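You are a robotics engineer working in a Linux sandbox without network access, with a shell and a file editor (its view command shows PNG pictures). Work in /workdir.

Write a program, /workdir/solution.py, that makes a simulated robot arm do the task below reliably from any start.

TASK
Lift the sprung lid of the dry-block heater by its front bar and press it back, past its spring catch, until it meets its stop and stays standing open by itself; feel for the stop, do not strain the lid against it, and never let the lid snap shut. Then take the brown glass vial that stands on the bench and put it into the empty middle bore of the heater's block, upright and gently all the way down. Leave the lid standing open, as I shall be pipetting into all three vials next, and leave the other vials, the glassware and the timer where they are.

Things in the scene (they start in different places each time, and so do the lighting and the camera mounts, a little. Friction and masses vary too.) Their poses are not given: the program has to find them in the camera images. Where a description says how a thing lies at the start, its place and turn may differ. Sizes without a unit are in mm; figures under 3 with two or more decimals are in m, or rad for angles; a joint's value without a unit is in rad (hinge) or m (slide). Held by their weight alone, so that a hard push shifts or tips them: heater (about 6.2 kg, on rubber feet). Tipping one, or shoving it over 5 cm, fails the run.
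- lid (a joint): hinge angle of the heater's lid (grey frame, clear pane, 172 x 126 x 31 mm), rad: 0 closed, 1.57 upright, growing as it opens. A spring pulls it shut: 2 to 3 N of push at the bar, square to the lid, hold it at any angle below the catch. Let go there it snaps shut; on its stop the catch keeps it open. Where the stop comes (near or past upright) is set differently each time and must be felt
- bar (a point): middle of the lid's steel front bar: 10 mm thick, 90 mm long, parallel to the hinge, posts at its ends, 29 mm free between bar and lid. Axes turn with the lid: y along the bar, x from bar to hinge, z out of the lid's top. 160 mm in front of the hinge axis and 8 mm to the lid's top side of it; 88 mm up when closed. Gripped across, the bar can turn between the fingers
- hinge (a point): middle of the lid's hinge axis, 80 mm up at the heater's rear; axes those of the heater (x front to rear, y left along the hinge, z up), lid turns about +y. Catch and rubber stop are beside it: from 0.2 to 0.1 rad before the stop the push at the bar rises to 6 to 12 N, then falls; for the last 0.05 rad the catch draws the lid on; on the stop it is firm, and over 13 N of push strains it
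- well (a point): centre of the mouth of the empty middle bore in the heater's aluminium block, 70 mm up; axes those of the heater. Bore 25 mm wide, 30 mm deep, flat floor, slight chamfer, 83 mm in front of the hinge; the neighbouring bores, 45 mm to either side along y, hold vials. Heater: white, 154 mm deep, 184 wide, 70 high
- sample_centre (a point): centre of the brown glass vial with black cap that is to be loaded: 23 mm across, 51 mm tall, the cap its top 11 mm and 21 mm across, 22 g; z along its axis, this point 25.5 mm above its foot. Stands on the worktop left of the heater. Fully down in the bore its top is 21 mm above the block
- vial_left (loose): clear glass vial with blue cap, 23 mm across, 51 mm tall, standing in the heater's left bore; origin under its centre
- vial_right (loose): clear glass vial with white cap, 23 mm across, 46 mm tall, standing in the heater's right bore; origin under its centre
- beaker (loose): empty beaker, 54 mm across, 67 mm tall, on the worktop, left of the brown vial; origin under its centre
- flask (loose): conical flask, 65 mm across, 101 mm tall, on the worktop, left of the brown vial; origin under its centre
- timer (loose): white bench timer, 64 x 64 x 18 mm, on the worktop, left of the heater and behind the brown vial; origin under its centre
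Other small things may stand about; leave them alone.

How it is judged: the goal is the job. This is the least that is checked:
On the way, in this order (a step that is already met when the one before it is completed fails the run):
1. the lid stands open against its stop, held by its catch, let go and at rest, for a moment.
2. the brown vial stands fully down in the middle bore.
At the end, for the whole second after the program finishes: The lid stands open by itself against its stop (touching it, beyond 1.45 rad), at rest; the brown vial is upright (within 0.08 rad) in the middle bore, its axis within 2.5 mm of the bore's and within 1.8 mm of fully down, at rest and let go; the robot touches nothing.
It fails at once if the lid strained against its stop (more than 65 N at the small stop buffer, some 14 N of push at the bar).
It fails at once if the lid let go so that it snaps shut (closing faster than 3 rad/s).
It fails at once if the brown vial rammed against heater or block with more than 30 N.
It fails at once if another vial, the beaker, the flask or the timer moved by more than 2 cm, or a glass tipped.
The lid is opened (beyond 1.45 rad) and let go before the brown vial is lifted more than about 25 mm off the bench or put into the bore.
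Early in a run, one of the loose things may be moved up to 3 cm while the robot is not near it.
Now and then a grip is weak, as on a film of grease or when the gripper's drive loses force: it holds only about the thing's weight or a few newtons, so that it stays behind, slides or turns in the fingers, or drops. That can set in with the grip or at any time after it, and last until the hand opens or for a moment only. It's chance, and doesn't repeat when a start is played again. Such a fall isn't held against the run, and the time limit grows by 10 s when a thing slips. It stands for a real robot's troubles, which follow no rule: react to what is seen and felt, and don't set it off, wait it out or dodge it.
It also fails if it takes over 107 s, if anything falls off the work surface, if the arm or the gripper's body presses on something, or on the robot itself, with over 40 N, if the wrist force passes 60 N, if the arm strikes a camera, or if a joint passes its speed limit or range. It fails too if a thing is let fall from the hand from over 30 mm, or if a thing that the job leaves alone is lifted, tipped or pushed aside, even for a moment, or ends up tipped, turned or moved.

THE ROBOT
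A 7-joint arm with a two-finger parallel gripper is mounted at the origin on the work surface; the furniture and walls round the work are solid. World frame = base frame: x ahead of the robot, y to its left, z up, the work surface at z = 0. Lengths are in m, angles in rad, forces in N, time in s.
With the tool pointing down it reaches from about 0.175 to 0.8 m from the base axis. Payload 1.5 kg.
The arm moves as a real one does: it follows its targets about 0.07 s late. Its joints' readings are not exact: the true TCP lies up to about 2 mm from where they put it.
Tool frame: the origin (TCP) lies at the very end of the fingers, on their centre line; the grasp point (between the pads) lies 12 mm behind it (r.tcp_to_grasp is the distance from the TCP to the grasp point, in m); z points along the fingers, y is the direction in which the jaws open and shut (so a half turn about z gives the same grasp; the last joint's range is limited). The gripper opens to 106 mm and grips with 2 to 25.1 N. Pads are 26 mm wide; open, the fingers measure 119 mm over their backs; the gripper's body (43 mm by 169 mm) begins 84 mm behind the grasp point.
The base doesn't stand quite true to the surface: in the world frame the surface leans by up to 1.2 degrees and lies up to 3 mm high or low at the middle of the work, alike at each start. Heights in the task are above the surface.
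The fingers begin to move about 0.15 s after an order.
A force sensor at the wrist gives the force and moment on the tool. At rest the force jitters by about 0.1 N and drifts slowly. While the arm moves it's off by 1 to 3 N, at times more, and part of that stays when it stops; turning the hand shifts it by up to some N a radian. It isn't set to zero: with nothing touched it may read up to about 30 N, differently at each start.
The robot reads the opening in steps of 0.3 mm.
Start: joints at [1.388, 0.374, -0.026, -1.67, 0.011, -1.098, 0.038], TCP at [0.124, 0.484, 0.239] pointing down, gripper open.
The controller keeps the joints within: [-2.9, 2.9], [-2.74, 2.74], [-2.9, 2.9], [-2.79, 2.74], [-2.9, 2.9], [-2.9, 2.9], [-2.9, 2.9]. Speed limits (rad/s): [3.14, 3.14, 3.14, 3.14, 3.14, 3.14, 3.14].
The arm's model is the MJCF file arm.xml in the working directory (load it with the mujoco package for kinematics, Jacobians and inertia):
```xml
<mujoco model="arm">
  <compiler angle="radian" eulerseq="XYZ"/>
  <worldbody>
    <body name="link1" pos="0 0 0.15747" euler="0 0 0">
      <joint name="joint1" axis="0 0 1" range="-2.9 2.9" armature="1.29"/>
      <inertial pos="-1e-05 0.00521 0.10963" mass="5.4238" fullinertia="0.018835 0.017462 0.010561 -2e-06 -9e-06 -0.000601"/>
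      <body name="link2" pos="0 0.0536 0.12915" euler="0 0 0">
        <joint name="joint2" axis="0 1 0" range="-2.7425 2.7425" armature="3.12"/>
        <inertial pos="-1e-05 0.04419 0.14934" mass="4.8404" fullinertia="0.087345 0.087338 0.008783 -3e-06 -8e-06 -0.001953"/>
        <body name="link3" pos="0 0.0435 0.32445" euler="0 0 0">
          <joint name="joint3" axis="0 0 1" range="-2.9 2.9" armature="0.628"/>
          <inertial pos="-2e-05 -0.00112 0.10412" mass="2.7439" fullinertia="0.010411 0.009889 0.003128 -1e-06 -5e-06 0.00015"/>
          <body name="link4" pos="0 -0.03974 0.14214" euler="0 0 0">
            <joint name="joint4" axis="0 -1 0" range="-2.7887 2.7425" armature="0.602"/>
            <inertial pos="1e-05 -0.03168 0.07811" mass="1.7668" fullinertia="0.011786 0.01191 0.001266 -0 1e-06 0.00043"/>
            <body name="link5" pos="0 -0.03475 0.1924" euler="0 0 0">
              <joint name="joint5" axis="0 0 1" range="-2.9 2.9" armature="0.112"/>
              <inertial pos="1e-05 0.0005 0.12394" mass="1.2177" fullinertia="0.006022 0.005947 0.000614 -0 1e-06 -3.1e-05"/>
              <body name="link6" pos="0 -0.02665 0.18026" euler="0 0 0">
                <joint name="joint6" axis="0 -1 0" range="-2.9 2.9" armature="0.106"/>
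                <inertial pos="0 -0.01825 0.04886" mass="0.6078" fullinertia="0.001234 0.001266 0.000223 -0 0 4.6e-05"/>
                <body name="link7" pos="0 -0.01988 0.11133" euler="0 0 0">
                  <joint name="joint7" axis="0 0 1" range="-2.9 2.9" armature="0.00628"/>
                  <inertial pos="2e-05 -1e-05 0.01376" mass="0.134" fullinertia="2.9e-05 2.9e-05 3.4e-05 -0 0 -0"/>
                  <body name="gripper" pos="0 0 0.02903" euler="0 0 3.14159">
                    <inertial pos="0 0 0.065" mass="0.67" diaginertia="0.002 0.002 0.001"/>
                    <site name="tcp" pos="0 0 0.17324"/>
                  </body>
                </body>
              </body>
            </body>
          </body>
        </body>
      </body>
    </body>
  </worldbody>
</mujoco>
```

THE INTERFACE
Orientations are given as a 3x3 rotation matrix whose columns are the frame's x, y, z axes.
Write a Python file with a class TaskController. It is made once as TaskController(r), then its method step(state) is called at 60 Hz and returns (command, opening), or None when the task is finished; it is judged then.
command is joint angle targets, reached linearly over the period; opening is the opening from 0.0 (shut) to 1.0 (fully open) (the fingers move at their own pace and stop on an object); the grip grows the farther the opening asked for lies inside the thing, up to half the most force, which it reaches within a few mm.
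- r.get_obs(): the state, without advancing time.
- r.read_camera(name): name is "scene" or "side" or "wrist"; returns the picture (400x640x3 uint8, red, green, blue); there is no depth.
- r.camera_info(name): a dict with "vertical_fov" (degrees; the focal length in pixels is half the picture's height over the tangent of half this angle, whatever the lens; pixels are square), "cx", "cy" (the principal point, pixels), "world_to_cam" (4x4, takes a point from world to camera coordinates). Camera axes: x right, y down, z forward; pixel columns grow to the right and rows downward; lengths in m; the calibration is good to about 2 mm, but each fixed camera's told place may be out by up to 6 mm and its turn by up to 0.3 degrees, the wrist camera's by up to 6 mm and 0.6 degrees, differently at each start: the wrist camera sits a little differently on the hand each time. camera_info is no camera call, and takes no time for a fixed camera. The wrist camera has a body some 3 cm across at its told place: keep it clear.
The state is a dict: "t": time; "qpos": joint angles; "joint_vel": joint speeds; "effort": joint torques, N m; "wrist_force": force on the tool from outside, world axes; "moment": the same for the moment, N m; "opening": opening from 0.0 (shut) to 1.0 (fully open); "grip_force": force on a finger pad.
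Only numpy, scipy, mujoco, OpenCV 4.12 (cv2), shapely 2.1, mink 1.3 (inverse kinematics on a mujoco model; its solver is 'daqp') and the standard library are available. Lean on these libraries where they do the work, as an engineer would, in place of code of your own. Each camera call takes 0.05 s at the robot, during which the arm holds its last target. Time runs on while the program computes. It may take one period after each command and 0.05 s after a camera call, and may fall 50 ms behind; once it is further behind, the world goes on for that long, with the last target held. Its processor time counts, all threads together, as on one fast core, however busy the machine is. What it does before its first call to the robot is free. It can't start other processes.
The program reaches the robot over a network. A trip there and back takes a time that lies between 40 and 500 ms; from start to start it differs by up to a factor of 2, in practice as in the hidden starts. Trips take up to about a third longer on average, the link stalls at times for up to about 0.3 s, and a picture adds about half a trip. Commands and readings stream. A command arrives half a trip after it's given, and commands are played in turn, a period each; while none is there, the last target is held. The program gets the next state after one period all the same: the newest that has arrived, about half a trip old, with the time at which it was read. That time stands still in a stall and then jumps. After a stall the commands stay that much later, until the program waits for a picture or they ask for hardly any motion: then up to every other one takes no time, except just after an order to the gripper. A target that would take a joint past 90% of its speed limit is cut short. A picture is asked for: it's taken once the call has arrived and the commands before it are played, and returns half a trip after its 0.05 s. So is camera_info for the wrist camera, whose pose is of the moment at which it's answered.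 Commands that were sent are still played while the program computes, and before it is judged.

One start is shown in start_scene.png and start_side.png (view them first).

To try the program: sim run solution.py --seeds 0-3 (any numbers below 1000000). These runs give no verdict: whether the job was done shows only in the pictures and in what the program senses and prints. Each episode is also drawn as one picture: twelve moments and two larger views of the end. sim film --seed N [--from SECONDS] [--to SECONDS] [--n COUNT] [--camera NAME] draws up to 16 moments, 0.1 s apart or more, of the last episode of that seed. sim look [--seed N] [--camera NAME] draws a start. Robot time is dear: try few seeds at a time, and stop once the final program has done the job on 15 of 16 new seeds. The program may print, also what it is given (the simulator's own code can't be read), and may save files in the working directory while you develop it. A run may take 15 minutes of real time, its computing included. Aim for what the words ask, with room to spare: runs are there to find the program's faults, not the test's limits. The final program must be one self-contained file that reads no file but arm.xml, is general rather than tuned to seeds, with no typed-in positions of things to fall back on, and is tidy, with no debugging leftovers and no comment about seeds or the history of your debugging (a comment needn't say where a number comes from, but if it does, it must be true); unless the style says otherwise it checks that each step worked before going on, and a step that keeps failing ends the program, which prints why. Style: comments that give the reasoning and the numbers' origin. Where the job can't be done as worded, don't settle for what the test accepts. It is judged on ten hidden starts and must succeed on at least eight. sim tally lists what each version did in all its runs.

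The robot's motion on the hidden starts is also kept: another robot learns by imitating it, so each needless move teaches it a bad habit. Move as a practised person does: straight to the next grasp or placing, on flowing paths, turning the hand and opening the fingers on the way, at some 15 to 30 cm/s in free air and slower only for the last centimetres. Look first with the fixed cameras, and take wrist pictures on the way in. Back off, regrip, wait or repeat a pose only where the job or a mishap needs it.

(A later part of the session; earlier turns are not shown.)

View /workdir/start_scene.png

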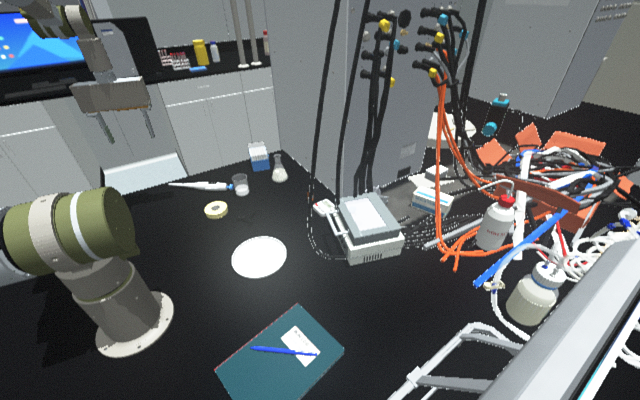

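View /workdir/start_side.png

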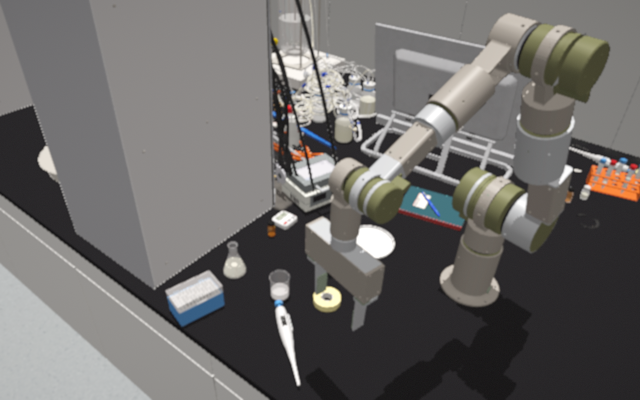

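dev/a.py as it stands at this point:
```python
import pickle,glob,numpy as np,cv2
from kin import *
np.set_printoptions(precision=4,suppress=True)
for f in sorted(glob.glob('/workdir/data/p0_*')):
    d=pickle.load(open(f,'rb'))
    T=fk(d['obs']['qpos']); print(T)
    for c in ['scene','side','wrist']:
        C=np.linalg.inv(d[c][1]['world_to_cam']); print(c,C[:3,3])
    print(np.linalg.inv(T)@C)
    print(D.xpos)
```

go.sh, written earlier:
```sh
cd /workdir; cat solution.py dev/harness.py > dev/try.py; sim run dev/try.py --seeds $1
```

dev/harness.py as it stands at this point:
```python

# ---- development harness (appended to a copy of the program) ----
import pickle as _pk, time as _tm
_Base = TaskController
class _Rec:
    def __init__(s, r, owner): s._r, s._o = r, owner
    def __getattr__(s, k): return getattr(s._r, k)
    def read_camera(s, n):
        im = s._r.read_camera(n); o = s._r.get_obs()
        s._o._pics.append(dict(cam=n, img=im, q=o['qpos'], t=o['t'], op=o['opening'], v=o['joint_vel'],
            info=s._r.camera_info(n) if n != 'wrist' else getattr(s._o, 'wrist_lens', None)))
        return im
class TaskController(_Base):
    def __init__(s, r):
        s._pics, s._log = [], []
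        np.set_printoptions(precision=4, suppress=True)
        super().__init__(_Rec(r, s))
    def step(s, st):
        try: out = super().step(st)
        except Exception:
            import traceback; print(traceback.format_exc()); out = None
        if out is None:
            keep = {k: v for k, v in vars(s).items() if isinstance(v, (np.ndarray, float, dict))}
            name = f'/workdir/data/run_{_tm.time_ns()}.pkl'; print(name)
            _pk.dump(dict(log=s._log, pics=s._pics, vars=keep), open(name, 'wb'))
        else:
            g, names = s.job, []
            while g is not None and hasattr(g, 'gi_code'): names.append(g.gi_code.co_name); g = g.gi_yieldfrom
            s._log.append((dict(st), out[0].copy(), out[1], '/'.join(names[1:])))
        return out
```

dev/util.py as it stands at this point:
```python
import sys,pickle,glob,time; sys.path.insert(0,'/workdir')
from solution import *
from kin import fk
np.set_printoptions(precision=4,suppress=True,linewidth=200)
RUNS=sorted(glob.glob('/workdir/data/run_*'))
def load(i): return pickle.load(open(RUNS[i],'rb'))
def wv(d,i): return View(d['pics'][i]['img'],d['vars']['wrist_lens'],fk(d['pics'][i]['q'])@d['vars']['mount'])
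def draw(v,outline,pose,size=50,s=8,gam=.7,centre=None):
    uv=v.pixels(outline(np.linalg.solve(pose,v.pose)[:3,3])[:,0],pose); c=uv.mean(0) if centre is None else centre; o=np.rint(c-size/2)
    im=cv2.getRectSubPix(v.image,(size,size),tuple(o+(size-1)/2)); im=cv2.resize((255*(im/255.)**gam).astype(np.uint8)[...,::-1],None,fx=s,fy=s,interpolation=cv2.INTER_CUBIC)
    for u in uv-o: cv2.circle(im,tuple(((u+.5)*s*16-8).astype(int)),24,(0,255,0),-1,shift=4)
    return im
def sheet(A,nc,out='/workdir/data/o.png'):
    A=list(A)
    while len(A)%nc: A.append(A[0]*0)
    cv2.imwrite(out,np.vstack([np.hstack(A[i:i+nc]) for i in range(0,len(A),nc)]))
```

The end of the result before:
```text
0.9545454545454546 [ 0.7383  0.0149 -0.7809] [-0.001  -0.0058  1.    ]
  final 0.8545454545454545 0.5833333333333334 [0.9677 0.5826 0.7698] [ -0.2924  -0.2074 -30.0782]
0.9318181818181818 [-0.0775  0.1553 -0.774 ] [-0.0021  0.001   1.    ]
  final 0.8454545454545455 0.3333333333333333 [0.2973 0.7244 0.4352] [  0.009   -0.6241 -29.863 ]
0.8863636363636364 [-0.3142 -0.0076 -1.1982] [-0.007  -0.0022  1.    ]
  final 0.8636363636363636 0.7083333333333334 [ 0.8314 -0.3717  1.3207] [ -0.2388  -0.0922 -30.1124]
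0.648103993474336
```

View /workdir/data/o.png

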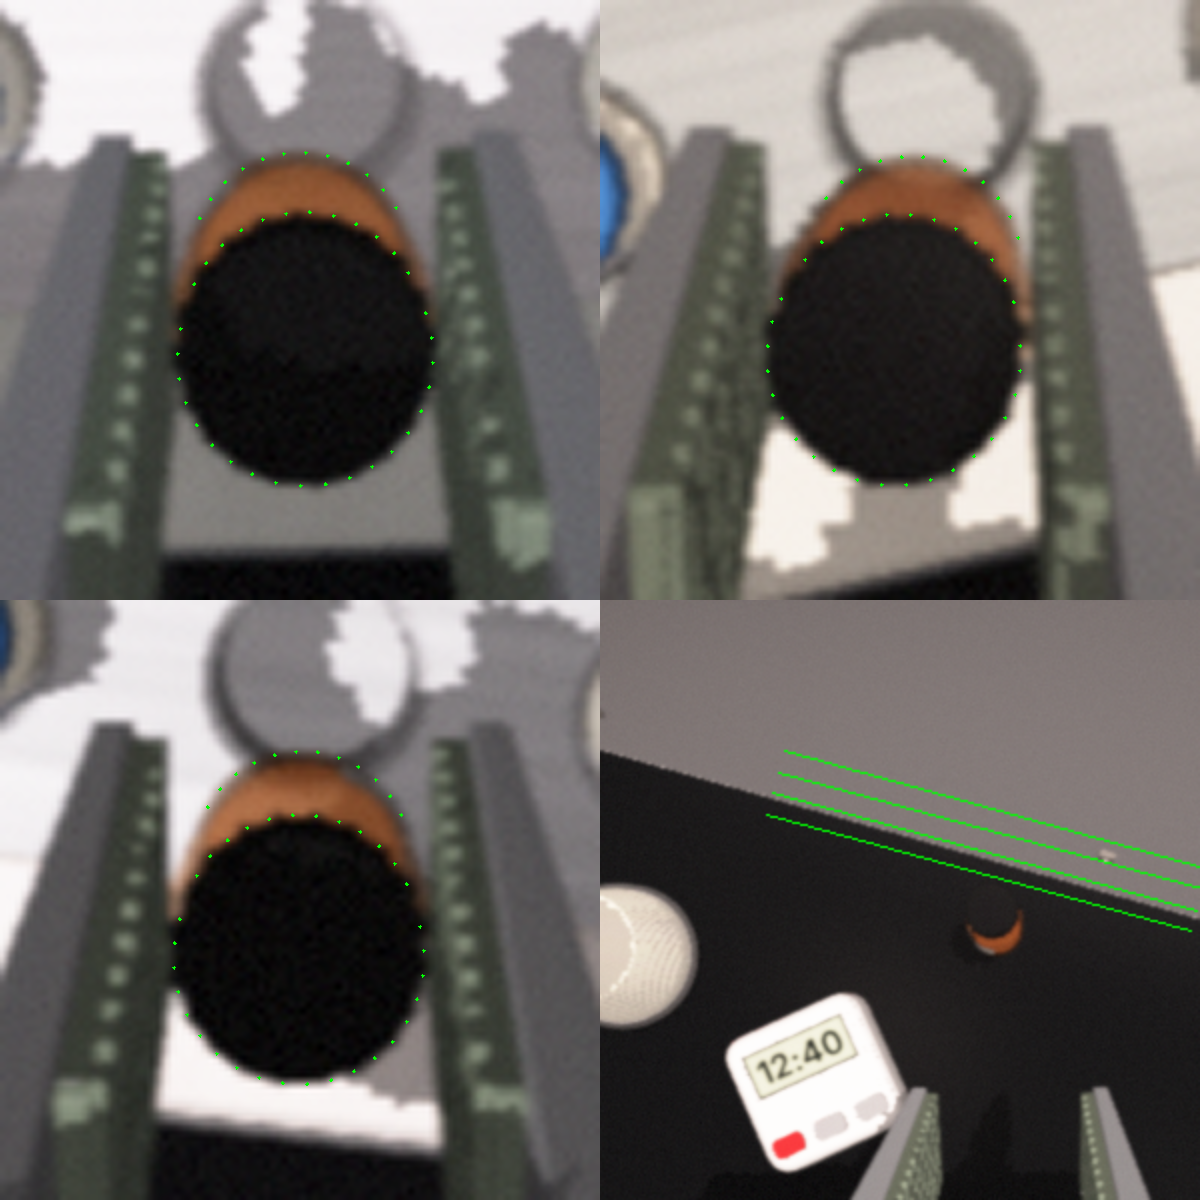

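```bash
cd /workdir; cat > solution.py <<'E'
"""Open the dry-block heater's sprung lid and load the brown vial into its middle bore.

Seeing.  The fixed cameras say roughly where things are; one wrist picture on the way to each
grasp or placing says exactly, by fitting an outline of the thing to the picture's edges.  The
wrist camera sits differently at each start, so it is first calibrated against the fingers.

Lid.  The hand leans, so that one pad is under the bar and a slippery grip cannot drop the lid.
Further up, the jaws slacken to a cage: the pad's force is then simply the push on the bar, and
shows the catch (a peak, then nothing) and the stop (a second rise).

Vial.  It is held by its top, with the hand leaning away from the open lid, and is lowered by
touch.  If it slips from the fingers it is looked for and picked up again, standing or lying.

Units are m, rad, N and s.  Poses are 4x4 matrices.  Figures marked "task" come from the task's
description; those marked "fitted" were fitted to wrist pictures from known arm poses.
"""
from collections import deque
from itertools import product

import cv2
import mink
import mujoco
import numpy as np
from scipy.ndimage import gaussian_filter1d, map_coordinates
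from scipy.optimize import least_squares
from scipy.signal import convolve
from scipy.spatial.transform import Rotation

DT = 1 / 60
X, Y, Z = np.eye(3)

# The work cell, alike at each start (fitted): the bench's plane z = BENCH_Z + BENCH_SLOPE . (x, y),
# and the cabinet behind the glassware, as a box (low corner, high corner) to keep out of.
BENCH_Z, BENCH_SLOPE = 0.0038, np.array([0.0, -0.005])
UP = np.append(-BENCH_SLOPE, 1) / np.hypot(1, np.linalg.norm(BENCH_SLOPE))
CABINET = ((0.647, 0.085, 0), (1.5, 0.6, 1))

# The heater's frame has its origin on the bench under the middle bore, x to the rear, y to the left.
HINGE = np.array([0.083, 0, 0.080])         # task
BAR_ARM = np.array([-0.160, 0, 0.008])      # from the hinge to the bar, lid shut (task)
BAR_RADIUS = 0.005                          # task
WELL = np.array([0, 0, 0.070])              # task
BORE_DEPTH = 0.030                          # task
PANE = (-0.0192, 0.0541, 0.0641, 0.1017)    # front, rear, half width and height, lid shut (fitted)
LID_TOP = (-0.043, 0.0877, 0.0856, 0.1029)  # likewise
DECK = (-0.0534, 0.0997, 0.0915, 0.0683)    # likewise, of the heater's white top

# The vial's frame has its origin in the middle of its foot and z along its axis (sizes: task).
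VIAL_RADIUS, SHOULDER = 0.0115, 0.040

JAW_SPAN = 0.106    # task
BAR_DEPTH = 0.015   # the bar lies this far behind the fingertips: room to roll, yet they clear the lid
BAR_TILT = 0.5      # the hand's lean at the shut lid; much more would fold the elbow to its limit
# The hand's leans on a standing vial.  The first keeps the camera, 76 mm off the hand's axis, in
# front of an upright lid; the others pull it back further, for a vial close to the cabinet.
VIAL_TILTS = (0.33, 0.44, 0.55)
LYING_TILT = 1.45   # a lying vial is gripped from above, so the hand ends up almost level
TRAVEL = 0.28       # speed in free air
LOCKED = 1e-5       # uncertainty of a coordinate that a fit is not to change


class Failure(Exception):
    """The job cannot go on; the message says why."""


class Mishap(Failure):
    """A step went wrong in a way that another try may mend."""


# ---------------------------------------------------------------------------------------- geometry

def unit(v):
    return v / np.linalg.norm(v, axis=-1, keepdims=True)


def frame(position=(0, 0, 0), rotation=np.eye(3)):
    pose = np.eye(4)
    pose[:3, :3], pose[:3, 3] = rotation, position
    return pose


def nudge(x):
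    """The pose made of a shift x[:3] and a rotation vector x[3:]."""
    return frame(x[:3], cv2.Rodrigues(np.asarray(x[3:], float))[0])


def turn(rotation_vector):
    return nudge([0, 0, 0, *rotation_vector])


def apply(pose, points):
    return points @ pose[:3, :3].T + pose[:3, 3]


def within(pose, points):
    """World points in the coordinates of a pose."""
    return (points - pose[:3, 3]) @ pose[:3, :3]


def on_bench(point, height=0.0):
    """The point at a height above the bench that has the same x and y."""
    return np.array([point[0], point[1], BENCH_Z + BENCH_SLOPE @ point[:2] + height])


def upright(point, yaw=None):
    """A frame square to the bench.  By default x points away from the robot: a hand that leans in
    the arm's own plane passes the wrist's singularity without flipping."""
    yaw = np.arctan2(point[1], point[0]) if yaw is None else yaw
    left = unit(np.cross(UP, [np.cos(yaw), np.sin(yaw), 0]))
    return frame(point, np.column_stack([np.cross(left, UP), left, UP]))


def halfway(a, b, point):
    """A pose at a point, turned half way between two poses."""
    return frame(point, Rotation.from_matrix([a[:3, :3], b[:3, :3]]).mean().as_matrix())


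def lid_frame(heater, angle):
    return heater @ frame(HINGE) @ turn(angle * Y)


def bar_grasp(heater, angle, back=0.0):
    """The hand's pose on the bar, or drawn back from it, with the jaws across the bar and the
    camera on the left.  The lean fades as the lid rises, which keeps the pads facing the push."""
    bar = apply(lid_frame(heater, angle), BAR_ARM)
    u = np.clip((angle - 0.3) / 1.5, 0, 1)
    tilt = BAR_TILT * (1 - u * u * (3 - 2 * u))
    z = np.sin(tilt) * unit(bar * [1, 1, 0]) - np.cos(tilt) * Z
    y = unit(np.cross(z, heater[:3, 1]))
    return frame(bar + (BAR_DEPTH - back) * z, np.column_stack([np.cross(y, z), y, z]))


def vial_grasp(tilt):
    """The hand's pose in the vial's frame.  It is as low as the bore allows: the lower corner of
    the 26 mm fingers stays 2.5 mm above the block, and the pads reach the glass below the cap."""
    place = [min(0.015 * np.sin(tilt), 0.007), 0, BORE_DEPTH + 0.0025 + 0.013 * np.sin(tilt)]
    return frame(place) @ turn(-tilt * Y) @ turn(np.pi * X)


def box_distance(points, low, high):
    return np.linalg.norm(points - np.clip(points, low, high), axis=1).min()


# ---------------------------------------------------------------------------------------- outlines
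# An outline is an array of short strokes (N x 2 x 3) along a thing's edges, each running so that
# the brighter side is on its left in the picture.  It may depend on the eye, in the thing's frame.

def line(a, b, count):
    """Strokes from a to b, sparing the ends, where corners blur."""
    a, b = np.array(a, float), np.array(b, float)
    points = np.linspace(a + 0.08 * (b - a), b - 0.08 * (b - a), count)
    return np.stack([points, points + 1e-4 * unit(b - a)], axis=1)


def arc(radius, height, first, last, count):
    angles = np.linspace(first, last, count)[:, None] + [0, 0.01 * np.sign(last - first)]
    return np.dstack([radius * np.cos(angles), radius * np.sin(angles), np.full_like(angles, height)])


def rectangle(front, rear, half_width, height):
    corners = [(front, -half_width, height), (rear, -half_width, height),
               (rear, half_width, height), (front, half_width, height)]
    return np.concatenate([line(corners[i - 1], corners[i], 14) for i in range(4)])


def rod_sides(a, b, radius, eye, count):
    side = radius * unit(np.cross(b - a, eye - a))
    return np.concatenate([line(a + side, b + side, count), line(b - side, a - side, count)])


def with_mirror_image(*edges):
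    edges = np.concatenate(edges)
    return np.concatenate([edges, edges[:, ::-1] * [1, -1, 1]])


def finger_outline(gap):
    """The fingers against the dark bench, in the tool's frame (fitted)."""
    h = gap / 2
    return with_mirror_image(
        line((0.0125, h + 0.0097, -0.070), (0.0129, h + 0.0062, 0), 20),         # finger's back
        line((0.0129, h + 0.0057, 0), (0.0129, h + 0.0033, 0), 4),               # its tip
        line((0.013, h, -0.0012), (-0.013, h, -0.0012), 10),                     # pad's tip
        line((-0.013, h + 0.0002, -0.003), (-0.013, h + 0.0002, -0.048), 20),    # its far side
        line((-0.013, h + 0.0005, -0.0509), (-0.013, h + 0.0025, -0.0509), 3),   # its root
        line((-0.0129, h + 0.0027, -0.053), (-0.0129, h + 0.0027, -0.066), 6),   # finger above the pad
        line((0.0061, h + 0.030, -0.076), (0.0061, h + 0.016, -0.076), 10))      # carriage


def shut_lid_outline(eye):
    bar = HINGE + BAR_ARM
    return np.concatenate([rectangle(*PANE), rectangle(*LID_TOP),
                           rod_sides(bar - 0.04 * Y, bar + 0.04 * Y, BAR_RADIUS, eye, 10)])


def deck_outline(eye):
    """The heater's top and the bore's chamfered rim (fitted).  The rim is faint in the hand's
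    shadow and partly hidden by the vial; the white top's edges always show."""
    front, rear, half, height = DECK
    sides = with_mirror_image(line((0.024, 0.0921, WELL[2]), (-0.024, 0.0921, WELL[2]), 10),
                              line((0.066, half, height), (0.026, half, height), 8),
                              line((-0.026, half, height), (front, half, height), 6),
                              line((rear, 0.06, height), (rear, 0.08, height), 4))
    return np.concatenate([sides, line((front, 0.088, height), (front, -0.088, height), 30),
                           arc(0.0129, WELL[2], 6, 0, 24)])


def standing_outline(eye):
    """The glass only: the black cap does not show on the black bench."""
    near = np.arctan2(eye[1], eye[0])
    return np.concatenate([arc(VIAL_RADIUS, 0.001, near - 1.3, near + 1.3, 20),
                           rod_sides(0.003 * Z, 0.034 * Z, VIAL_RADIUS, eye, 5)])


def lying_outline(eye):
    near = np.arctan2(eye[1], eye[0])
    foot = arc(VIAL_RADIUS, 0.0005, near - 1.0, near + 1.0, 8) if eye[2] > 0 else \
        arc(VIAL_RADIUS, 0.0005, near + np.pi + 1.0, near + np.pi - 1.0, 8)
    return np.concatenate([foot, rod_sides(0 * Z, 0.036 * Z, VIAL_RADIUS, eye, 10),
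                           arc(0.010, SHOULDER, near + 1.0, near - 1.0, 8)])


def cap_outline(eye):
    """The cap's bevelled top, dark on the bright heater (fitted)."""
    return arc(0.00995, 0.0495, 6, 0, 24)


def held_outline(eye):
    """The vial in the hand, dark on the heater.  Its foot, which tells whether it has turned,
    shows beside the cap only from some way off the axis."""
    if np.hypot(eye[0], eye[1]) < 0.015:
        return cap_outline(eye)
    near = np.arctan2(eye[1], eye[0])
    return np.concatenate([arc(0.00995, 0.0495, near + 5.0, near + 1.3, 20),
                           arc(0.00995, SHOULDER, near + 1.1, near - 1.1, 12),
                           arc(0.0113, 0.002, near + 1.1, near - 1.1, 12)])


# ------------------------------------------------------------------------------------------ vision

class View:
    """A picture with its camera's pose and pinhole model."""

    def __init__(self, image, info, pose):
        self.image, self.pose, self.eye = image.astype(np.float32), pose, pose[:3, 3]
        self.grey = cv2.transform(self.image, np.full((1, 3), 1 / 3))
        self.focal = image.shape[0] / 2 / np.tan(np.radians(info["vertical_fov"]) / 2)
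        self.centre = np.array([info["cx"], info["cy"]])

    def pixels(self, points, pose=np.eye(4)):
        seen = apply(np.linalg.solve(self.pose, pose), points)
        return self.focal * seen[..., :2] / seen[..., 2:] + self.centre

    def point_at(self, pixel, height):
        """The point seen in a pixel, if it is at a given height above the bench."""
        ray = self.pose[:3, :3] @ np.append((pixel - self.centre) / self.focal, 1)
        return self.eye + ray * (height - UP @ (self.eye - BENCH_Z * Z)) / (UP @ ray)


def best_shift(grey, pixels, normals, search):
    """The shift, of up to `search` pixels, that lays most of an outline on edges.  Each stroke's
    vote saturates, so that a few glaring edges cannot outvote many faint ones."""
    smooth = cv2.GaussianBlur(grey, (0, 0), 1.2)
    gradient = cv2.merge([cv2.Sobel(smooth, cv2.CV_32F, dx, 1 - dx, scale=1 / 8) for dx in (1, 0)])
    gradient = cv2.copyMakeBorder(gradient, *[search] * 4, cv2.BORDER_CONSTANT)
    score = np.zeros((2 * search + 1,) * 2)
    for (u, v), normal in zip(np.rint(pixels).astype(int), normals):
        if 0 <= u < grey.shape[1] and 0 <= v < grey.shape[0]:
            score += np.tanh(gradient[v:v + len(score), u:u + len(score)] @ normal / 12)
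    return np.array(np.unravel_index(score.argmax(), score.shape))[::-1] - search


def find_edges(grey, pixels, normals, reach):
    """The steepest rise in brightness along each normal, to a fraction of a pixel, and whether
    it is a true edge (inside the picture and well above its noise)."""
    steps = np.arange(-reach - 2, reach + 2.01, 0.5)
    along = normals[:, ::-1] * [-1, 1]
    spots = (pixels[:, None, None] + steps[:, None, None] * normals[:, None, None]
             + np.arange(-1, 2)[:, None] * along[:, None, None])
    profile = map_coordinates(grey, [spots[..., 1], spots[..., 0]], order=1, mode="nearest").mean(axis=2)
    slope = 2 * gaussian_filter1d(profile, 1.5, axis=1, order=1)[:, 3:-3]
    best = slope[:, 1:-1].argmax(axis=1) + 1
    before, peak, after = (slope[np.arange(len(best)), best + k] for k in (-1, 0, 1))
    offset = steps[3:-3][best] + 0.25 * (before - after) / np.minimum(before - 2 * peak + after, -1e-6)
    inside = np.all((pixels > 3) & (pixels < np.array(grey.shape[::-1]) - 4), axis=1)
    return pixels + offset[:, None] * normals, inside & (peak >= np.maximum(before, after)) & (peak > 4)


def fit_outline(view, outline, guess, sigma, search, grey=None):
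    """Refine a thing's pose.  `sigma` is the guess's uncertainty (shift and turn, in the thing's
    frame).  Returns the pose and its support: the share of the outline that lies on edges."""
    grey = view.grey if grey is None else grey
    sigma, x = np.array(sigma), np.zeros(6)
    noise = 0.3  # of an edge's place, in pixels

    def misfit(x):
        moved = view.pixels(edges[ok, 0], guess @ nudge(x * sigma)) - found[ok]
        return np.sum(moved * normals[ok], axis=1)

    def residuals(x):
        # Cauchy loss on the edges, some of which belong to shadows or cables; plain squares on the prior.
        error = misfit(x) / scale
        return np.append(np.sign(error) * np.sqrt(np.log1p(error ** 2)) * scale / noise, x)

    for stage, reach in enumerate((5, 3, 2)):
        pose = guess @ nudge(x * sigma)
        edges = outline(within(pose, view.eye))
        pixels = view.pixels(edges, pose)
        normals = unit(pixels[:, 1] - pixels[:, 0])[:, ::-1] * [1, -1]
        shift = best_shift(grey, pixels[:, 0], normals, search) if stage == 0 else 0
        found, ok = find_edges(grey, pixels[:, 0] + shift, normals, reach)
        scale = max(noise, (reach + np.linalg.norm(shift)) / 8)
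        x = least_squares(residuals, x, method="lm", ftol=1e-3, max_nfev=60).x
    return guess @ nudge(x * sigma), np.sum(np.abs(misfit(x)) < 0.8) / len(edges)


def find_heater(view):
    """Find the shut heater by its pane: a bright rectangle of known size in a plan view."""
    cell, origin = 0.002, np.array([0.1, -0.7])  # the plan covers all that is in reach ahead
    grid = origin + cell * np.moveaxis(np.indices((400, 700)), 0, -1)
    pixels = view.pixels(np.dstack([grid, BENCH_Z + grid @ BENCH_SLOPE + PANE[3]]))
    plan = cv2.remap(view.grey, pixels.astype(np.float32), None, cv2.INTER_LINEAR).T
    size = np.array([PANE[1] - PANE[0], 2 * PANE[2]])
    panes = []
    for level in range(110, 255, 8):  # the lighting decides which level parts pane from frame
        mask = cv2.morphologyEx((plan > level).astype(np.uint8), cv2.MORPH_OPEN, np.ones((3, 3)))
        for contour in cv2.findContours(mask, cv2.RETR_LIST, cv2.CHAIN_APPROX_SIMPLE)[0]:
            area = cv2.contourArea(contour) * cell ** 2 / size.prod()
            if 0.6 < area < 1.4:
                corners = origin + cell * cv2.boxPoints(cv2.minAreaRect(contour))
                short, long = sorted(np.diff(corners[:3], axis=0), key=np.linalg.norm)
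                misfit = np.abs(np.linalg.norm([short, long], axis=1) / size - 1).sum() + abs(area - 1)
                middle = corners.mean(axis=0)
                rear = short * np.sign(short @ middle)  # the bar is on the robot's side
                panes.append((misfit, upright(on_bench(middle), np.arctan2(rear[1], rear[0]))))
    for _, pane in sorted(panes, key=lambda p: p[0])[:6]:
        guess = pane @ frame(-(PANE[0] + PANE[1]) / 2 * X)
        heater, support = fit_outline(view, shut_lid_outline, guess, [0.01, 0.01, LOCKED, LOCKED, LOCKED, 0.1], 2)
        if support > 0.5:
            return heater
    raise Failure("the scene camera does not show the heater")


def brown_spots(view, heater):
    """Where brown patches of the vial's size stand on the bench or on the heater, largest first."""
    red, green, blue = cv2.split(cv2.GaussianBlur(view.image, (0, 0), 0.7))
    tint = red - blue
    # In the amber glass, green lies 40 to 85 % of the way down from red to blue: neither yellow nor red.
    mask = (tint > np.maximum(22, 0.25 * red)) & (red - green > 0.4 * tint) & (red - green < 0.85 * tint)
    _, _, stats, centres = cv2.connectedComponentsWithStats(mask.astype(np.uint8))
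    middle, spots = 0.017, []  # height of the middle of the brown that shows
    for pixel, count in zip(centres[1:], stats[1:, cv2.CC_STAT_AREA]):
        x, y, _ = within(heater, view.point_at(pixel, WELL[2] + middle))
        floor = WELL[2] if DECK[0] < x < DECK[1] and abs(y) < DECK[2] else 0
        point = view.point_at(pixel, floor + middle)
        area = count * (np.linalg.norm(point - view.eye) / view.focal) ** 2
        if 5e-5 < area < 1.6e-3 and 0.2 < np.hypot(*point[:2]) < 0.75:  # from a crescent to a blurred whole
            spots.append((area, on_bench(point, floor)))
    return [point for _, point in sorted(spots, key=lambda spot: -spot[0])]


def fit_vial(view, spot, may_lie):
    """The vial's pose near a brown spot, and the fit's support."""
    red, _, blue = cv2.split(view.image)
    # Glass and label are brighter than the bench in red; the glass is darker than the heater in blue.
    grey = red if spot[2] < WELL[2] / 2 else -blue
    fits = [fit_outline(view, standing_outline, upright(spot), [0.01, 0.01] + [LOCKED] * 4, 16, grey)]
    if may_lie:
        for yaw in np.linspace(0, 2 * np.pi, 16, endpoint=False):
            guess = upright(spot + VIAL_RADIUS * UP, yaw) @ turn(np.pi / 2 * Y) @ frame(-SHOULDER / 2 * Z)
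            fits.append(fit_outline(view, lying_outline, guess, [LOCKED, 0.01, 0.01, 0.15, LOCKED, LOCKED], 16, grey))
    return max(fits, key=lambda fit: fit[1])


# ----------------------------------------------------------------------------------------- control

class TaskController:
    """The job is one generator, `run`, that sets the hand's target and the jaws' gap and yields
    once per control period."""

    def __init__(self, r):
        self.r = r
        model = mujoco.MjModel.from_xml_path("arm.xml")
        self.arm, self.measured = mink.Configuration(model), mink.Configuration(model)
        self.reach = mink.FrameTask("tcp", "site", position_cost=1.0, orientation_cost=0.5)
        # The spare freedom goes to keeping the arm in one plane, elbow up.
        self.posture = mink.PostureTask(model, cost=[0, 0, 0.003, 0, 0.003, 0, 0])
        self.posture.set_target(np.zeros(model.nq))
        self.limits = [mink.ConfigurationLimit(model, min_distance_from_limits=0.03),
                       mink.VelocityLimit(model, {model.joint(j).name: 2.4 for j in range(model.njnt)})]
        self.state = r.get_obs()
        self.arm.update(self.state["qpos"])
        self.target, self.gap = self.hand(), JAW_SPAN
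        self.forces = deque(maxlen=3)
        self.free_force = self.state["wrist_force"]  # what the sensor reads with nothing touched
        self.lens = self.mount = None                # of the wrist camera
        self.heater, self.lid_angle = None, 0.0
        self.overviews = []                          # fixed cameras' pictures, newest first
        self.last_seen = None                        # where the vial was, once it has been touched
        self.job = self.run()

    def step(self, state):
        self.state = state
        self.forces.append(state["wrist_force"])
        try:
            next(self.job)
        except StopIteration:
            return None
        except Failure as why:
            print(f"Stopped: {why}.")
            return None
        self.reach.set_target(mink.SE3.from_matrix(self.target))
        velocity = mink.solve_ik(self.arm, [self.reach, self.posture], DT, "daqp", 1e-4, limits=self.limits)
        self.arm.integrate_inplace(velocity, DT)
        return self.arm.q.copy(), self.gap / JAW_SPAN

    def run(self):
        self.overviews = [self.fixed_view("scene")]
        self.heater = find_heater(self.overviews[0])
        self.calibrate_wrist()
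        yield from self.persist(self.open_lid, 3)
        yield from self.persist(self.load_vial, 4)
        print("Done: the lid stands open and the vial is in the middle bore.")

    def persist(self, task, tries):
        for attempt in range(tries):
            try:
                return (yield from task(again=attempt > 0))
            except Mishap as why:
                print(f"Mishap at {self.state['t']:.1f} s: {why}.")
        raise Failure(f"{task.__name__} failed {tries} times")

    # -- senses

    def hand(self):
        self.measured.update(self.state["qpos"])
        return self.measured.get_transform_frame_to_world("tcp", "site").as_matrix()

    def jaw_gap(self):
        return self.state["opening"] * JAW_SPAN

    def force(self):
        return np.mean(self.forces, axis=0)

    def fixed_view(self, name):
        info = self.r.camera_info(name)
        return View(self.r.read_camera(name), info, np.linalg.inv(info["world_to_cam"]))

    def wrist_view(self):
        yield from self.wait(0.1)  # the arm is 0.07 s behind its target
        image = self.r.read_camera("wrist")
        self.state = self.r.get_obs()
        self.free_force = self.state["wrist_force"]
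        return View(image, self.lens, self.hand() @ self.mount)

    def calibrate_wrist(self):
        """The camera's told place is up to 6 mm and 0.6 degrees out; the fingers show the truth."""
        self.lens = self.r.camera_info("wrist")
        view = View(self.r.read_camera("wrist"), self.lens, np.linalg.inv(self.lens["world_to_cam"]))
        fingers = finger_outline(self.jaw_gap())
        hand, support = fit_outline(view, lambda eye: fingers, self.hand(), [0.004] * 3 + [0.006] * 3, 28)
        if support < 0.5:
            raise Failure("the wrist camera does not show the fingers")
        self.mount = np.linalg.solve(hand, view.pose)

    def clearance(self, hand):
        """How far the gripper's body (size: task) and the camera are from cabinet, lid and heater."""
        corners = product((-0.0215, 0.0215), np.linspace(-0.0845, 0.0845, 9), (-0.096, -0.125, -0.155))
        lid = lid_frame(self.heater, self.lid_angle)
        gaps = []
        for points, radius in ((np.array(list(corners)), 0), (self.mount[None, :3, 3], 0.015)):
            points = apply(hand, points)
            gaps += [box_distance(points, *CABINET) - radius,
                     box_distance(within(lid, points), (-0.165, -0.086, -0.009), (0.005, 0.086, 0.023)) - radius,
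                     box_distance(within(self.heater, points), (DECK[0], -DECK[2], 0), DECK[1:]) - radius]
        return min(gaps)

    # -- motions

    def wait(self, seconds, until=lambda: False):
        """Hold still; returns whether `until` came true in time."""
        for _ in range(round(seconds / DT)):
            if until():
                return True
            yield
        return False

    def glide(self, *legs, blend=0.45, carrying=False):
        """Move through (pose, speed) legs without stopping between them.  Smoothing the straight
        legs over `blend` seconds rounds their corners and eases the start and the end."""
        start = Rotation.from_matrix(self.target[:3, :3])
        track = [np.append(self.target[:3, 3], np.zeros(3))[None]]
        for pose, speed in legs:
            here = track[-1][-1]
            there = np.append(pose[:3, 3], (Rotation.from_matrix(pose[:3, :3]) * start.inv()).as_rotvec())
            distance, angle = np.linalg.norm((there - here).reshape(2, 3), axis=1)
            seconds = max(distance / speed, angle / 1.6)  # turn at half the joints' speed limit at most
            track.append(np.linspace(here, there, int(seconds / DT) + 2)[1:])
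        window = np.hanning(round(blend / DT) + 2)[1:-1, None]
        padded = np.pad(np.concatenate(track), ((len(window) - 1,) * 2, (0, 0)), mode="edge")
        path = convolve(padded, window / window.sum(), mode="valid", method="direct")
        poses = [frame(row[:3], rotation) for row, rotation in
                 zip(path, (Rotation.from_rotvec(path[:, 3:]) * start).as_matrix())]
        # Motion alone shows as up to 5 N; a load left over from the last step is no bump either.
        allowed = 12 + np.linalg.norm(self.force() - self.free_force)
        for i, self.target in enumerate(poses):
            yield
            if np.linalg.norm(self.force() - self.free_force) > allowed:
                self.target = self.hand()
                raise Mishap("the hand bumped into something")
            if carrying and self.vial_lost():
                self.last_seen = self.hand()[:3, 3]
                for self.target in [poses[min(i + k, len(poses) - 1)] for k in (1, 2, 3, 3, 4, 4, 5, 5, 5)]:
                    yield  # brake along the path
                raise Mishap("the vial slipped from the fingers")

    def grip(self, name, least, most):
        """Close on a thing of a known thickness.  A sound grip reaches 12.5 N; a weak one is
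        taken again, once."""
        wide = self.gap
        for last in (False, True):
            self.gap = 0
            firm = yield from self.wait(0.9, lambda: self.state["grip_force"] > 10)
            if not least < self.jaw_gap() < most:
                self.gap = wide
                yield from self.wait(0.5)
                raise Mishap(f"the fingers missed the {name}")
            if firm or last:
                return
            self.gap = wide
            yield from self.wait(0.8, lambda: self.jaw_gap() > wide - 0.003)

    def vial_lost(self):
        return self.jaw_gap() < 0.017  # the cap, its thinnest part, is 21 mm across

    # -- the lid

    def open_lid(self, again):
        look = bar_grasp(self.heater, 0, back=0.085)
        self.gap = 0.026  # 8 mm to spare on each side of the bar; the rear finger fits the 29 mm gap
        if again:
            yield from self.glide((self.target @ frame(-0.04 * Z), 0.15), (look, TRAVEL))
        else:
            # A straight line would cut in close to the base and fold the elbow: swing round it a little.
            middle = (self.target[:3, 3] + look[:3, 3]) / 2
            middle[:2] *= max(1, 0.38 / np.hypot(*middle[:2]))
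            yield from self.glide((halfway(self.target, look, middle), TRAVEL), (look, TRAVEL), blend=0.7)
        view = yield from self.wrist_view()
        heater, support = fit_outline(view, shut_lid_outline, self.heater, [0.01, 0.01, 0.003, 0.005, 0.005, 0.05], 25)
        if support < 0.45:
            raise Mishap("the wrist camera does not show the shut lid")
        self.heater = heater
        yield from self.glide((bar_grasp(heater, 0, back=0.025), 0.2), (bar_grasp(heater, 0), 0.08), blend=0.35)
        yield from self.grip("bar", 0.008, 0.012)
        yield from self.swing_lid()
        # If the lid follows the opening finger, that was not the stop yet.
        for _ in range(3):
            yield from self.feel_for_stop()
            if (yield from self.let_go_of_bar()):
                return
        raise Failure("the lid does not stay open by itself")

    def swing_lid(self):
        """Swing briskly to 1.2 rad: the stop is beyond 1.45, so the catch begins beyond 1.25."""
        self.lid_angle = rate = 0.0
        while self.lid_angle < 1.2:
            rate += np.clip((1.0 if self.lid_angle < 1.02 else 0.3) - rate, -2.5 * DT, 2.5 * DT)
            self.lid_angle += rate * DT
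            self.target = bar_grasp(self.heater, self.lid_angle)
            if self.lid_angle > 0.75:
                # The lid now leans on the front pad.  Squeezing the turning bar would only add friction
                # that masks the catch, so leave it 0.5 mm of play.
                self.gap = 2 * BAR_RADIUS + 0.0005
            yield
            if self.jaw_gap() < BAR_RADIUS:
                raise Mishap("the bar slipped from the fingers")

    def feel_for_stop(self):
        """Push on over the catch until the stop pushes back with 3 N."""
        self.gap = 2 * BAR_RADIUS + 0.0005
        rate, peak, idle = 0.3, 0.0, 0.0
        unloaded = None  # the wrist's reading for no push; known once the catch is passed
        for _ in range(round(15 / DT)):
            arm = within(self.heater, apply(self.hand(), -BAR_DEPTH * Z)) - HINGE
            felt = np.arctan2(arm[2], -arm[0]) - np.arctan2(BAR_ARM[2], -BAR_ARM[0])
            # The gripper reports the mean of its pads, and only one is loaded.  That needs no zeroing
            # and is free of the wrist's noise; the wrist tells which pad it is, for the catch can pull.
            push = 2 * self.state["grip_force"]
            wrist = -self.force() @ lid_frame(self.heater, felt)[:3, 2]
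            if unloaded is not None:
                if push > 3 and wrist > unloaded:
                    return
            elif felt > 1.2:
                # The spring alone takes 2 to 3 N, the catch 6 N or more, and past it next to nothing.
                peak = max(peak, push)
                if peak > 4 and push < max(1.0, 0.3 * peak):
                    unloaded = wrist - push
                idle = idle + DT if push < 0.3 else 0
                if idle > 0.5:
                    raise Mishap("the bar slipped from the fingers")
            # Readings are about 0.2 s late, and arm and stop yield some 1 N/mm together, so creeping
            # at 11 mm/s overshoots by 2 N.  The limited lead bounds the push if the link stalls.
            speed, lead = (0.07, 0.04) if unloaded is not None else (0.15, 0.09) if peak > 4 else (0.3, 0.13)
            wanted = np.clip((felt + lead - self.lid_angle) / 0.1, 0, speed)
            rate += np.clip(wanted - rate, -2.5 * DT, 2.5 * DT)
            self.lid_angle += rate * DT
            self.target = bar_grasp(self.heater, self.lid_angle)
            if self.lid_angle > 2.2 or push > 16:
                break
            yield
        raise Failure("the lid's catch and stop were not felt; it is still held")

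    def let_go_of_bar(self):
        """Open the jaws; returns whether the lid stands free of them."""
        self.gap = 0.036
        yield
        # While they open: the side camera now sees past the arm, and the vial may have been moved.
        self.overviews.insert(0, self.fixed_view("side"))
        return (yield from self.wait(0.8, lambda: self.jaw_gap() > 0.03 and self.state["grip_force"] < 0.2))

    # -- the vial

    def load_vial(self, again):
        vial = yield from self.look_for_vial(again)
        lying = vial[:3, 2] @ UP < 0.5
        tilt, held = yield from self.pick(vial, lying)
        held = yield from self.carry(held, tilt, lying)
        yield from self.insert(held, lying)
        yield from self.check_seated()

    def spot_vial(self):
        """Roughly where the vial is: left of the heater at first, later near where it was lost."""
        for view in self.overviews:
            for spot in brown_spots(view, self.heater):
                if (within(self.heater, spot)[1] > DECK[2] if self.last_seen is None
                        else np.linalg.norm((spot - self.last_seen)[:2]) < 0.3):
                    return spot
        raise Mishap("no camera shows the brown vial")

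    def look_for_vial(self, again):
        """Go to the vial, and see it at a slant, since from straight above the cap hides the glass."""
        self.gap = 0.038  # 7 mm to spare on each side, and slim enough to stay off the glassware
        if again:
            above = on_bench(self.target[:3, 3], 0.17)
            yield from self.glide((frame(above, self.target[:3, :3]), 0.2))
            yield from self.wait(0.5)  # for a dropped vial to come to rest
            wrist = yield from self.wrist_view()
            self.overviews = [wrist, self.fixed_view("side"), self.fixed_view("scene")]
        spot = self.spot_vial()
        for aside in (0, 0.07, -0.07):  # the other viewpoints are for when a cable or a glass is in the way
            look = upright(spot) @ frame([-0.09 + abs(aside) / 2, aside, 0.088]) @ vial_grasp(VIAL_TILTS[0])
            legs = [(look, TRAVEL)]
            if not again and aside == 0:
                # Up off the bar, and out in front of the lid before going down.
                off = bar_grasp(self.heater, self.lid_angle, back=0.04)
                front = halfway(off, look, apply(self.heater, np.array([-0.03, 0.1, 0.25])))
                legs = [(off, 0.2), (front, TRAVEL)] + legs
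            yield from self.glide(*legs)
            view = yield from self.wrist_view()
            near = [p for p in brown_spots(view, self.heater) if np.linalg.norm((p - spot)[:2]) < 0.08]
            if near:
                vial, support = fit_vial(view, near[0], may_lie=again)
                if support > 0.5:
                    return vial
        raise Mishap("the wrist camera does not show the brown vial")

    def pick(self, vial, lying):
        """Grip the vial; returns the hand's lean on it, and its pose in the hand."""
        if not lying:
            vial = upright(vial[:3, 3])
        for tilt in (LYING_TILT,) if lying else VIAL_TILTS:
            grasp = vial @ vial_grasp(tilt)
            if self.clearance(grasp) > (0.003 if lying or tilt == VIAL_TILTS[-1] else 0.012):
                break
        else:
            raise Failure("there is no room for the hand where the vial is")
        self.last_seen = vial[:3, 3]
        ahead = upright(grasp[:3, 3])[:3, 0]
        # Come in over the glassware, and down only near the vial.
        yield from self.glide((frame(0.075 * UP - 0.015 * ahead) @ grasp, 0.22),
                              (frame(0.02 * UP - 0.002 * ahead) @ grasp, 0.2), (grasp, 0.07), blend=0.35)
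        yield from self.grip("vial", 0.019, 0.025)
        held = np.linalg.solve(self.hand(), vial)
        held[1, 3] = 0  # the jaws centre it
        return tilt, held

    def carry(self, held, tilt, lying):
        """Bring the vial to the bore and see both in one picture, so that the camera's errors
        cancel; returns the vial's pose in the hand."""
        # Its foot clears the 101 mm flask, and then the neighbours' caps even if it slides a little.
        lifted = frame(on_bench(self.target[:3, 3], 0.155), self.target[:3, :3])
        look = upright(apply(self.heater, WELL)) @ frame([-0.015, 0, 0.036])
        look = look @ vial_grasp(VIAL_TILTS[0] if lying else tilt)
        legs = [(lifted, 0.2), (look, TRAVEL)]
        if lying:  # the hand may have far to turn: do that well in front of the lid
            legs.insert(1, (frame(0.05 * UP - 0.1 * self.heater[:3, 0]) @ look, TRAVEL))
        yield from self.glide(*legs, carrying=True)
        view = yield from self.wrist_view()
        self.heater, support = fit_outline(view, deck_outline, self.heater,
                                           [0.003, 0.003, 0.002, 0.005, 0.005, 0.01], 10)
        if support < 0.4:
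            raise Failure("the wrist camera does not show the open heater; the vial is still held")
        if lying:
            return held
        # The vial can slide along the pads or turn between them, about its shoulder.
        hand, pivot = self.hand(), frame(SHOULDER * Z)
        slid = self.held_by_cap()
        seen, support = fit_outline(view, lambda eye: held_outline(eye + SHOULDER * Z) - SHOULDER * Z,
                                    hand @ held @ pivot @ frame(-0.008 * slid * Z),
                                    [0.003, 0.001, 0.005 if slid else LOCKED, LOCKED, 0.05, LOCKED], 8,
                                    view.image[..., 1:].mean(axis=2))  # cap, glass, heater: dark to bright
        return np.linalg.solve(hand, seen) @ np.linalg.inv(pivot) if support > 0.5 or slid else held

    def held_by_cap(self):
        return self.jaw_gap() < 0.0214  # the jaws read 22.4 mm on the glass, and the cap is 2 mm thinner

    def insert(self, held, lying):
        """Lower the vial to the bore's floor and let go.  It has 1 mm of play; if it meets the rim,
        try beside that place, first along the pads, where the jaws do not centre it."""
        # A level hand must come in square to the heater, to pass between the neighbours.
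        yaw = np.arctan2(self.heater[1, 0], self.heater[0, 0]) if lying else None
        mouth, grasp = upright(apply(self.heater, WELL), yaw), np.linalg.inv(held)
        doubt = 0.007 if self.held_by_cap() else 0.003  # about the foot's height
        if lying:
            yield from self.glide((mouth @ frame(0.04 * Z) @ grasp, 0.1), blend=0.8, carrying=True)
        for attempt, offset in enumerate(((0, 0), (2, 0), (-2, 0), (0, 2), (0, -2), (4, 0), (-4, 0))):
            aim = mouth @ frame([*np.array(offset) / 1000, 0])
            legs = [(aim @ frame(0.02 * Z) @ grasp, 0.12)] if attempt == 0 else []
            try:
                yield from self.glide(*legs, (aim @ frame((doubt + 0.001) * Z) @ grasp, 0.06), blend=0.3, carrying=True)
            except Mishap:
                if not self.vial_lost():
                    raise Failure("the hand bumped into something over the bore; the vial is still held")
            depth = yield from self.lower(aim, grasp, doubt)
            if depth > BORE_DEPTH - 2 * doubt or self.vial_lost():  # lost here, it may well be in the bore
                break
        else:
            raise Failure("the vial does not go into the bore; it is still held")
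        self.gap = 0.032  # the fingers' backs stay 10 mm off the neighbours
        yield from self.wait(0.8, lambda: self.jaw_gap() > 0.028)

    def lower(self, aim, grasp, doubt):
        """Lower the vial until it touches; returns how far its foot is below the bore's mouth.
        The arm gives only 0.2 mm/N, so it goes slowly where the rim or the floor may come."""
        depth, speed, free = -doubt - 0.001, 0.0, self.force()
        for _ in range(round(8 / DT)):
            felt = -within(aim, (self.hand() @ np.linalg.inv(grasp))[:3, 3])[2]
            wanted = 0.010 if depth < doubt else 0.04 if depth < BORE_DEPTH - doubt else 0.006
            touch = (self.force() - free) @ UP > (2.5 if speed < 0.02 else 4)  # the noise grows with speed
            if touch or self.vial_lost() or felt > BORE_DEPTH + doubt + 0.001:
                break
            speed += np.clip(wanted - speed, -0.5 * DT, 0.3 * DT)
            if depth - felt < 0.012 * (depth > doubt) * (felt < BORE_DEPTH - 2 * doubt) + 0.003:  # else the link has stalled
                depth += speed * DT
            self.target = aim @ frame(-depth * Z) @ grasp
            yield
        self.target = aim @ frame(-felt * Z) @ grasp  # take back the lead, which would press on
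        return felt

    def check_seated(self):
        """Withdraw, and see that the black cap is where a vial that is fully down has it."""
        mouth = upright(apply(self.heater, WELL))
        self.last_seen = mouth[:3, 3]
        yield from self.glide((frame(0.03 * UP) @ self.target, 0.12),
                              (mouth @ frame([-0.04, 0, 0.04]) @ vial_grasp(VIAL_TILTS[0]), 0.2))
        view = yield from self.wrist_view()
        self.heater, support = fit_outline(view, deck_outline, self.heater,
                                           [0.003, 0.003, 0.002, 0.005, 0.005, 0.01], 10)
        if support < 0.4:
            raise Failure("the wrist camera does not show the open heater")
        seat = self.heater @ frame(WELL - BORE_DEPTH * Z)
        vial, _ = fit_outline(view, cap_outline, seat, [0.003, 0.003, 0.01, LOCKED, LOCKED, LOCKED], 4)
        error = within(seat, vial[:3, 3])
        cap, block = (np.median(map_coordinates(view.grey, view.pixels(ring[:, 0], seat).T[::-1], order=1))
                      for ring in (arc(0.006, 0.051, 0, 6, 12), arc(0.019, BORE_DEPTH, 0, 6, 12)))
        if cap > 0.4 * block or np.hypot(*error[:2]) > 0.003 or error[2] > 0.012:
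            raise Mishap("the vial is not down in the bore")
E
python - <<'E'
s=open('/workdir/dev/harness.py').read()
s=s.replace("getattr(s._o, 'wrist_lens', None)","s._o.lens")
s=s.replace("_Base = TaskController\n","""_Base = TaskController
_fit0 = fit_outline; _fits = []
def fit_outline(view, outline, guess, sigma, search, grey=None):
    p, q = _fit0(view, outline, guess, sigma, search, grey); _fits.append((outline.__name__, guess, p, q)); return p, q
""")
s=s.replace("keep = {","print(' '.join(f'{n[:6]}:{q:.2f}' for n, g, p, q in _fits if n != 'lying_outline')); keep = {")
s=s.replace("vars=keep)","vars=keep, fits=_fits)")
s=s.replace("'/'.join(names[1:])))","'/'.join(names[2:]), s.lid_angle))")
open('/workdir/dev/harness.py','w').write(s)
E
sed -i "s/\['wrist_lens'\]/.get('lens') or d['vars']['wrist_lens']/" dev/util.py
cat > dev/rep.py <<'E'
from util import *
class C: pass
for k in range(-int(sys.argv[1]),0):
    d=load(k); L=d['log']; H=[p for n,g,p,q in d['fits'] if n=='shut_lid_outline'][-1]
    sel=lambda w:[l for l in L if w in l[3]]
    fs=sel('feel_for_stop'); lg=sel('let_go'); o=f'{k} T={L[-1][0]["t"]:.1f}'
    if lg:
        g=np.array([2*l[0]['grip_force'] for l in fs]); F=np.array([l[0]['wrist_force'] for l in fs+lg]); z=fs[-1][0]['wrist_force']; nx=L[L.index(lg[-1])+8] if 0 else None
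        o+=f' stop={fs[-1][4]:.2f} peak={g[20:].max():.1f} onstop={max(2*l[0]["grip_force"] for l in lg+fs[-3:]):.1f} gapmax={max(l[0]["opening"]*106 for l in fs):.1f}'
    sw=sel('swing'); 
    if sw: o+=f' swinggrip={min(l[0]["grip_force"] for l in sw[:50]):.1f}'
    ca=sel('carry')+sel('lower')
    if ca: o+=f' carrygrip={min(l[0]["grip_force"] for l in ca):.1f} gap={min(l[0]["opening"]*106 for l in ca):.1f}'
    lo=sel('lower')
    if lo:
        i=[j for j,l in enumerate(L) if 'lower' in l[3]]; F=np.array([l[0]['wrist_force'] for l in L[i[0]:i[-1]+30]]); F=F-F[:5].mean(0); o+=f' lower={len(lo)/60:.1f}s Fz={F[:,2].max():.1f} Fpre={abs(F[:len(lo)-12]).max():.1f}'
    c=C(); c.heater=H; c.mount=d['vars']['mount']; cl=[]
    for l in L[::4]: c.lid_angle=l[4]; cl.append(TaskController.clearance(c,fk(l[0]['qpos'])))
    o+=f' clear={min(cl)*1e3:.0f}({L[4*int(np.argmin(cl))][3]})'
    Q=np.array([l[1] for l in L]); o+=f' q4={Q[:,3].min():.2f} qd={abs(np.diff(Q,axis=0)).max()*60:.1f}'
    print(o)
    for n,g,p,q in d['fits'][2:]:
        if n in('<lambda>','cap_outline','deck_outline'): e=np.linalg.solve(g,p); print('      ',n[:6],(e[:3,3]*1e3).round(1),e[:2,2].round(3),end='')
    print()
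E
sh dev/go.sh 3-6; cd dev; python rep.py 4
```

```text
seed 3: ran (41.88 s, 0.63 s of it while the program computed)
  peaks (forces smoothed over 0.04 s; joint_speed as a share of its limit): {'wrist_N': 12.01, 'joint_speed': 0.55}
  printed:
    Mishap at 22.3 s: the vial is not down in the bore.
    Mishap at 28.2 s: the fingers missed the vial.
    Mishap at 34.3 s: the fingers missed the vial.
    Mishap at 40.4 s: the fingers missed the vial.
    Stopped: load_vial failed 4 times.
    shut_l:0.97 <lambd:0.92 shut_l:0.72 standi:0.63 deck_o:0.74 <lambd:0.91 deck_o:0.90 cap_ou:0.92 standi:0.77 standi:0.73 standi:0.80
    /workdir/data/run_1799223435914072461.pkl
seed 4: ran (44.7 s, 0.96 s of it while the program computed)
  peaks (forces smoothed over 0.04 s; joint_speed as a share of its limit): {'wrist_N': 13.12, 'joint_speed': 0.52}
  printed:
    Mishap at 23.4 s: the vial is not down in the bore.
    Mishap at 29.8 s: the fingers missed the vial.
    Mishap at 36.4 s: the fingers missed the vial.
    Mishap at 43.2 s: the fingers missed the vial.
    Stopped: load_vial failed 4 times.
    shut_l:0.97 <lambd:0.70 shut_l:0.78 standi:0.80 deck_o:0.81 <lambd:0.91 deck_o:0.70 cap_ou:0.88 standi:0.80 standi:0.80 standi:0.80
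    /workdir/data/run_1799223448695300496.pkl
seed 5: ran (42.32 s, 0.99 s of it while the program computed)
  peaks (forces smoothed over 0.04 s; joint_speed as a share of its limit): {'wrist_N': 13.3, 'joint_speed': 0.53}
  printed:
    Mishap at 22.4 s: the vial is not down in the bore.
    Mishap at 28.3 s: the fingers missed the vial.
    Mishap at 34.7 s: the fingers missed the vial.
    Mishap at 40.9 s: the fingers missed the vial.
    Stopped: load_vial failed 4 times.
    shut_l:0.99 <lambd:0.70 shut_l:0.86 standi:0.73 deck_o:0.75 <lambd:0.89 deck_o:0.82 cap_ou:0.79 standi:0.83 standi:0.83 standi:0.80
    /workdir/data/run_1799223438148256954.pkl
seed 6: ran (24.83 s, 0.17 s of it while the program computed)
  peaks (forces smoothed over 0.04 s; joint_speed as a share of its limit): {'wrist_N': 12.46, 'joint_speed': 0.58}
  printed:
    Done: the lid stands open and the vial is in the middle bore.
    shut_l:0.98 <lambd:0.85 shut_l:0.83 standi:0.77 deck_o:0.74 <lambd:0.89 deck_o:0.77 cap_ou:0.79
    /workdir/data/run_1799223407012253521.pkl
seed 3 drawn, picture: /workdir/pics/film_12_3.png
seed 4 drawn, picture: /workdir/pics/film_12_4.png
seed 5 drawn, picture: /workdir/pics/film_12_5.png
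seed 6 drawn, picture: /workdir/pics/film_12_6.png
4 run
-4 T=23.2 stop=1.89 peak=9.8 onstop=4.6 gapmax=10.5 swinggrip=12.5 carrygrip=12.5 gap=22.3 lower=2.3s Fz=8.3 Fpre=1.0 clear=44(open_lid/swing_lid) q4=-2.45 qd=1.9
       deck_o [-2.9  0.3  1.8] [0.003 0.002]       <lambd [-0.   0.1  0. ] [-0. -0.]       deck_o [-1.3  0.2 -0.8] [-0.002 -0.003]       cap_ou [ 1.  -0.1  7. ] [0. 0.]
-3 T=40.4 stop=1.96 peak=9.0 onstop=4.6 gapmax=10.5 swinggrip=12.5 carrygrip=12.5 gap=22.3 lower=2.2s Fz=9.2 Fpre=1.2 clear=43(open_lid/swing_lid) q4=-2.44 qd=1.8
       deck_o [-1.4 -0.9 -0.1] [0.004 0.005]       <lambd [-1.  0.  0.] [-0.009 -0.   ]       deck_o [-0.4 -0.5  0. ] [-0.002 -0.   ]       cap_ou [-2.6  0.2 32.1] [-0. -0.]
-2 T=40.9 stop=1.86 peak=10.7 onstop=4.9 gapmax=10.5 swinggrip=12.5 carrygrip=12.5 gap=22.3 lower=2.0s Fz=9.1 Fpre=1.0 clear=42(open_lid/swing_lid) q4=-2.40 qd=1.7
       deck_o [-2.4  0.8  1.5] [0.004 0.001]       <lambd [ 1.2  0.1 -0. ] [ 0.004 -0.   ]       deck_o [-0.7 -0.1 -0.3] [ 0.004 -0.002]       cap_ou [-2.9  0.7 28. ] [-0.  0.]
-1 T=43.2 stop=1.78 peak=10.6 onstop=4.3 gapmax=10.5 swinggrip=12.5 carrygrip=12.5 gap=22.3 lower=2.1s Fz=9.1 Fpre=0.7 clear=41(open_lid/swing_lid) q4=-2.38 qd=1.7
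       deck_o [-1.7  0.2  0.8] [0.005 0.   ]       <lambd [0.9 0.1 0. ] [-0.001  0.   ]       deck_o [-0.9 -0.1 -0.5] [0.004 0.001]       cap_ou [-2.6 -0.1 24.6] [-0.  0.]
```

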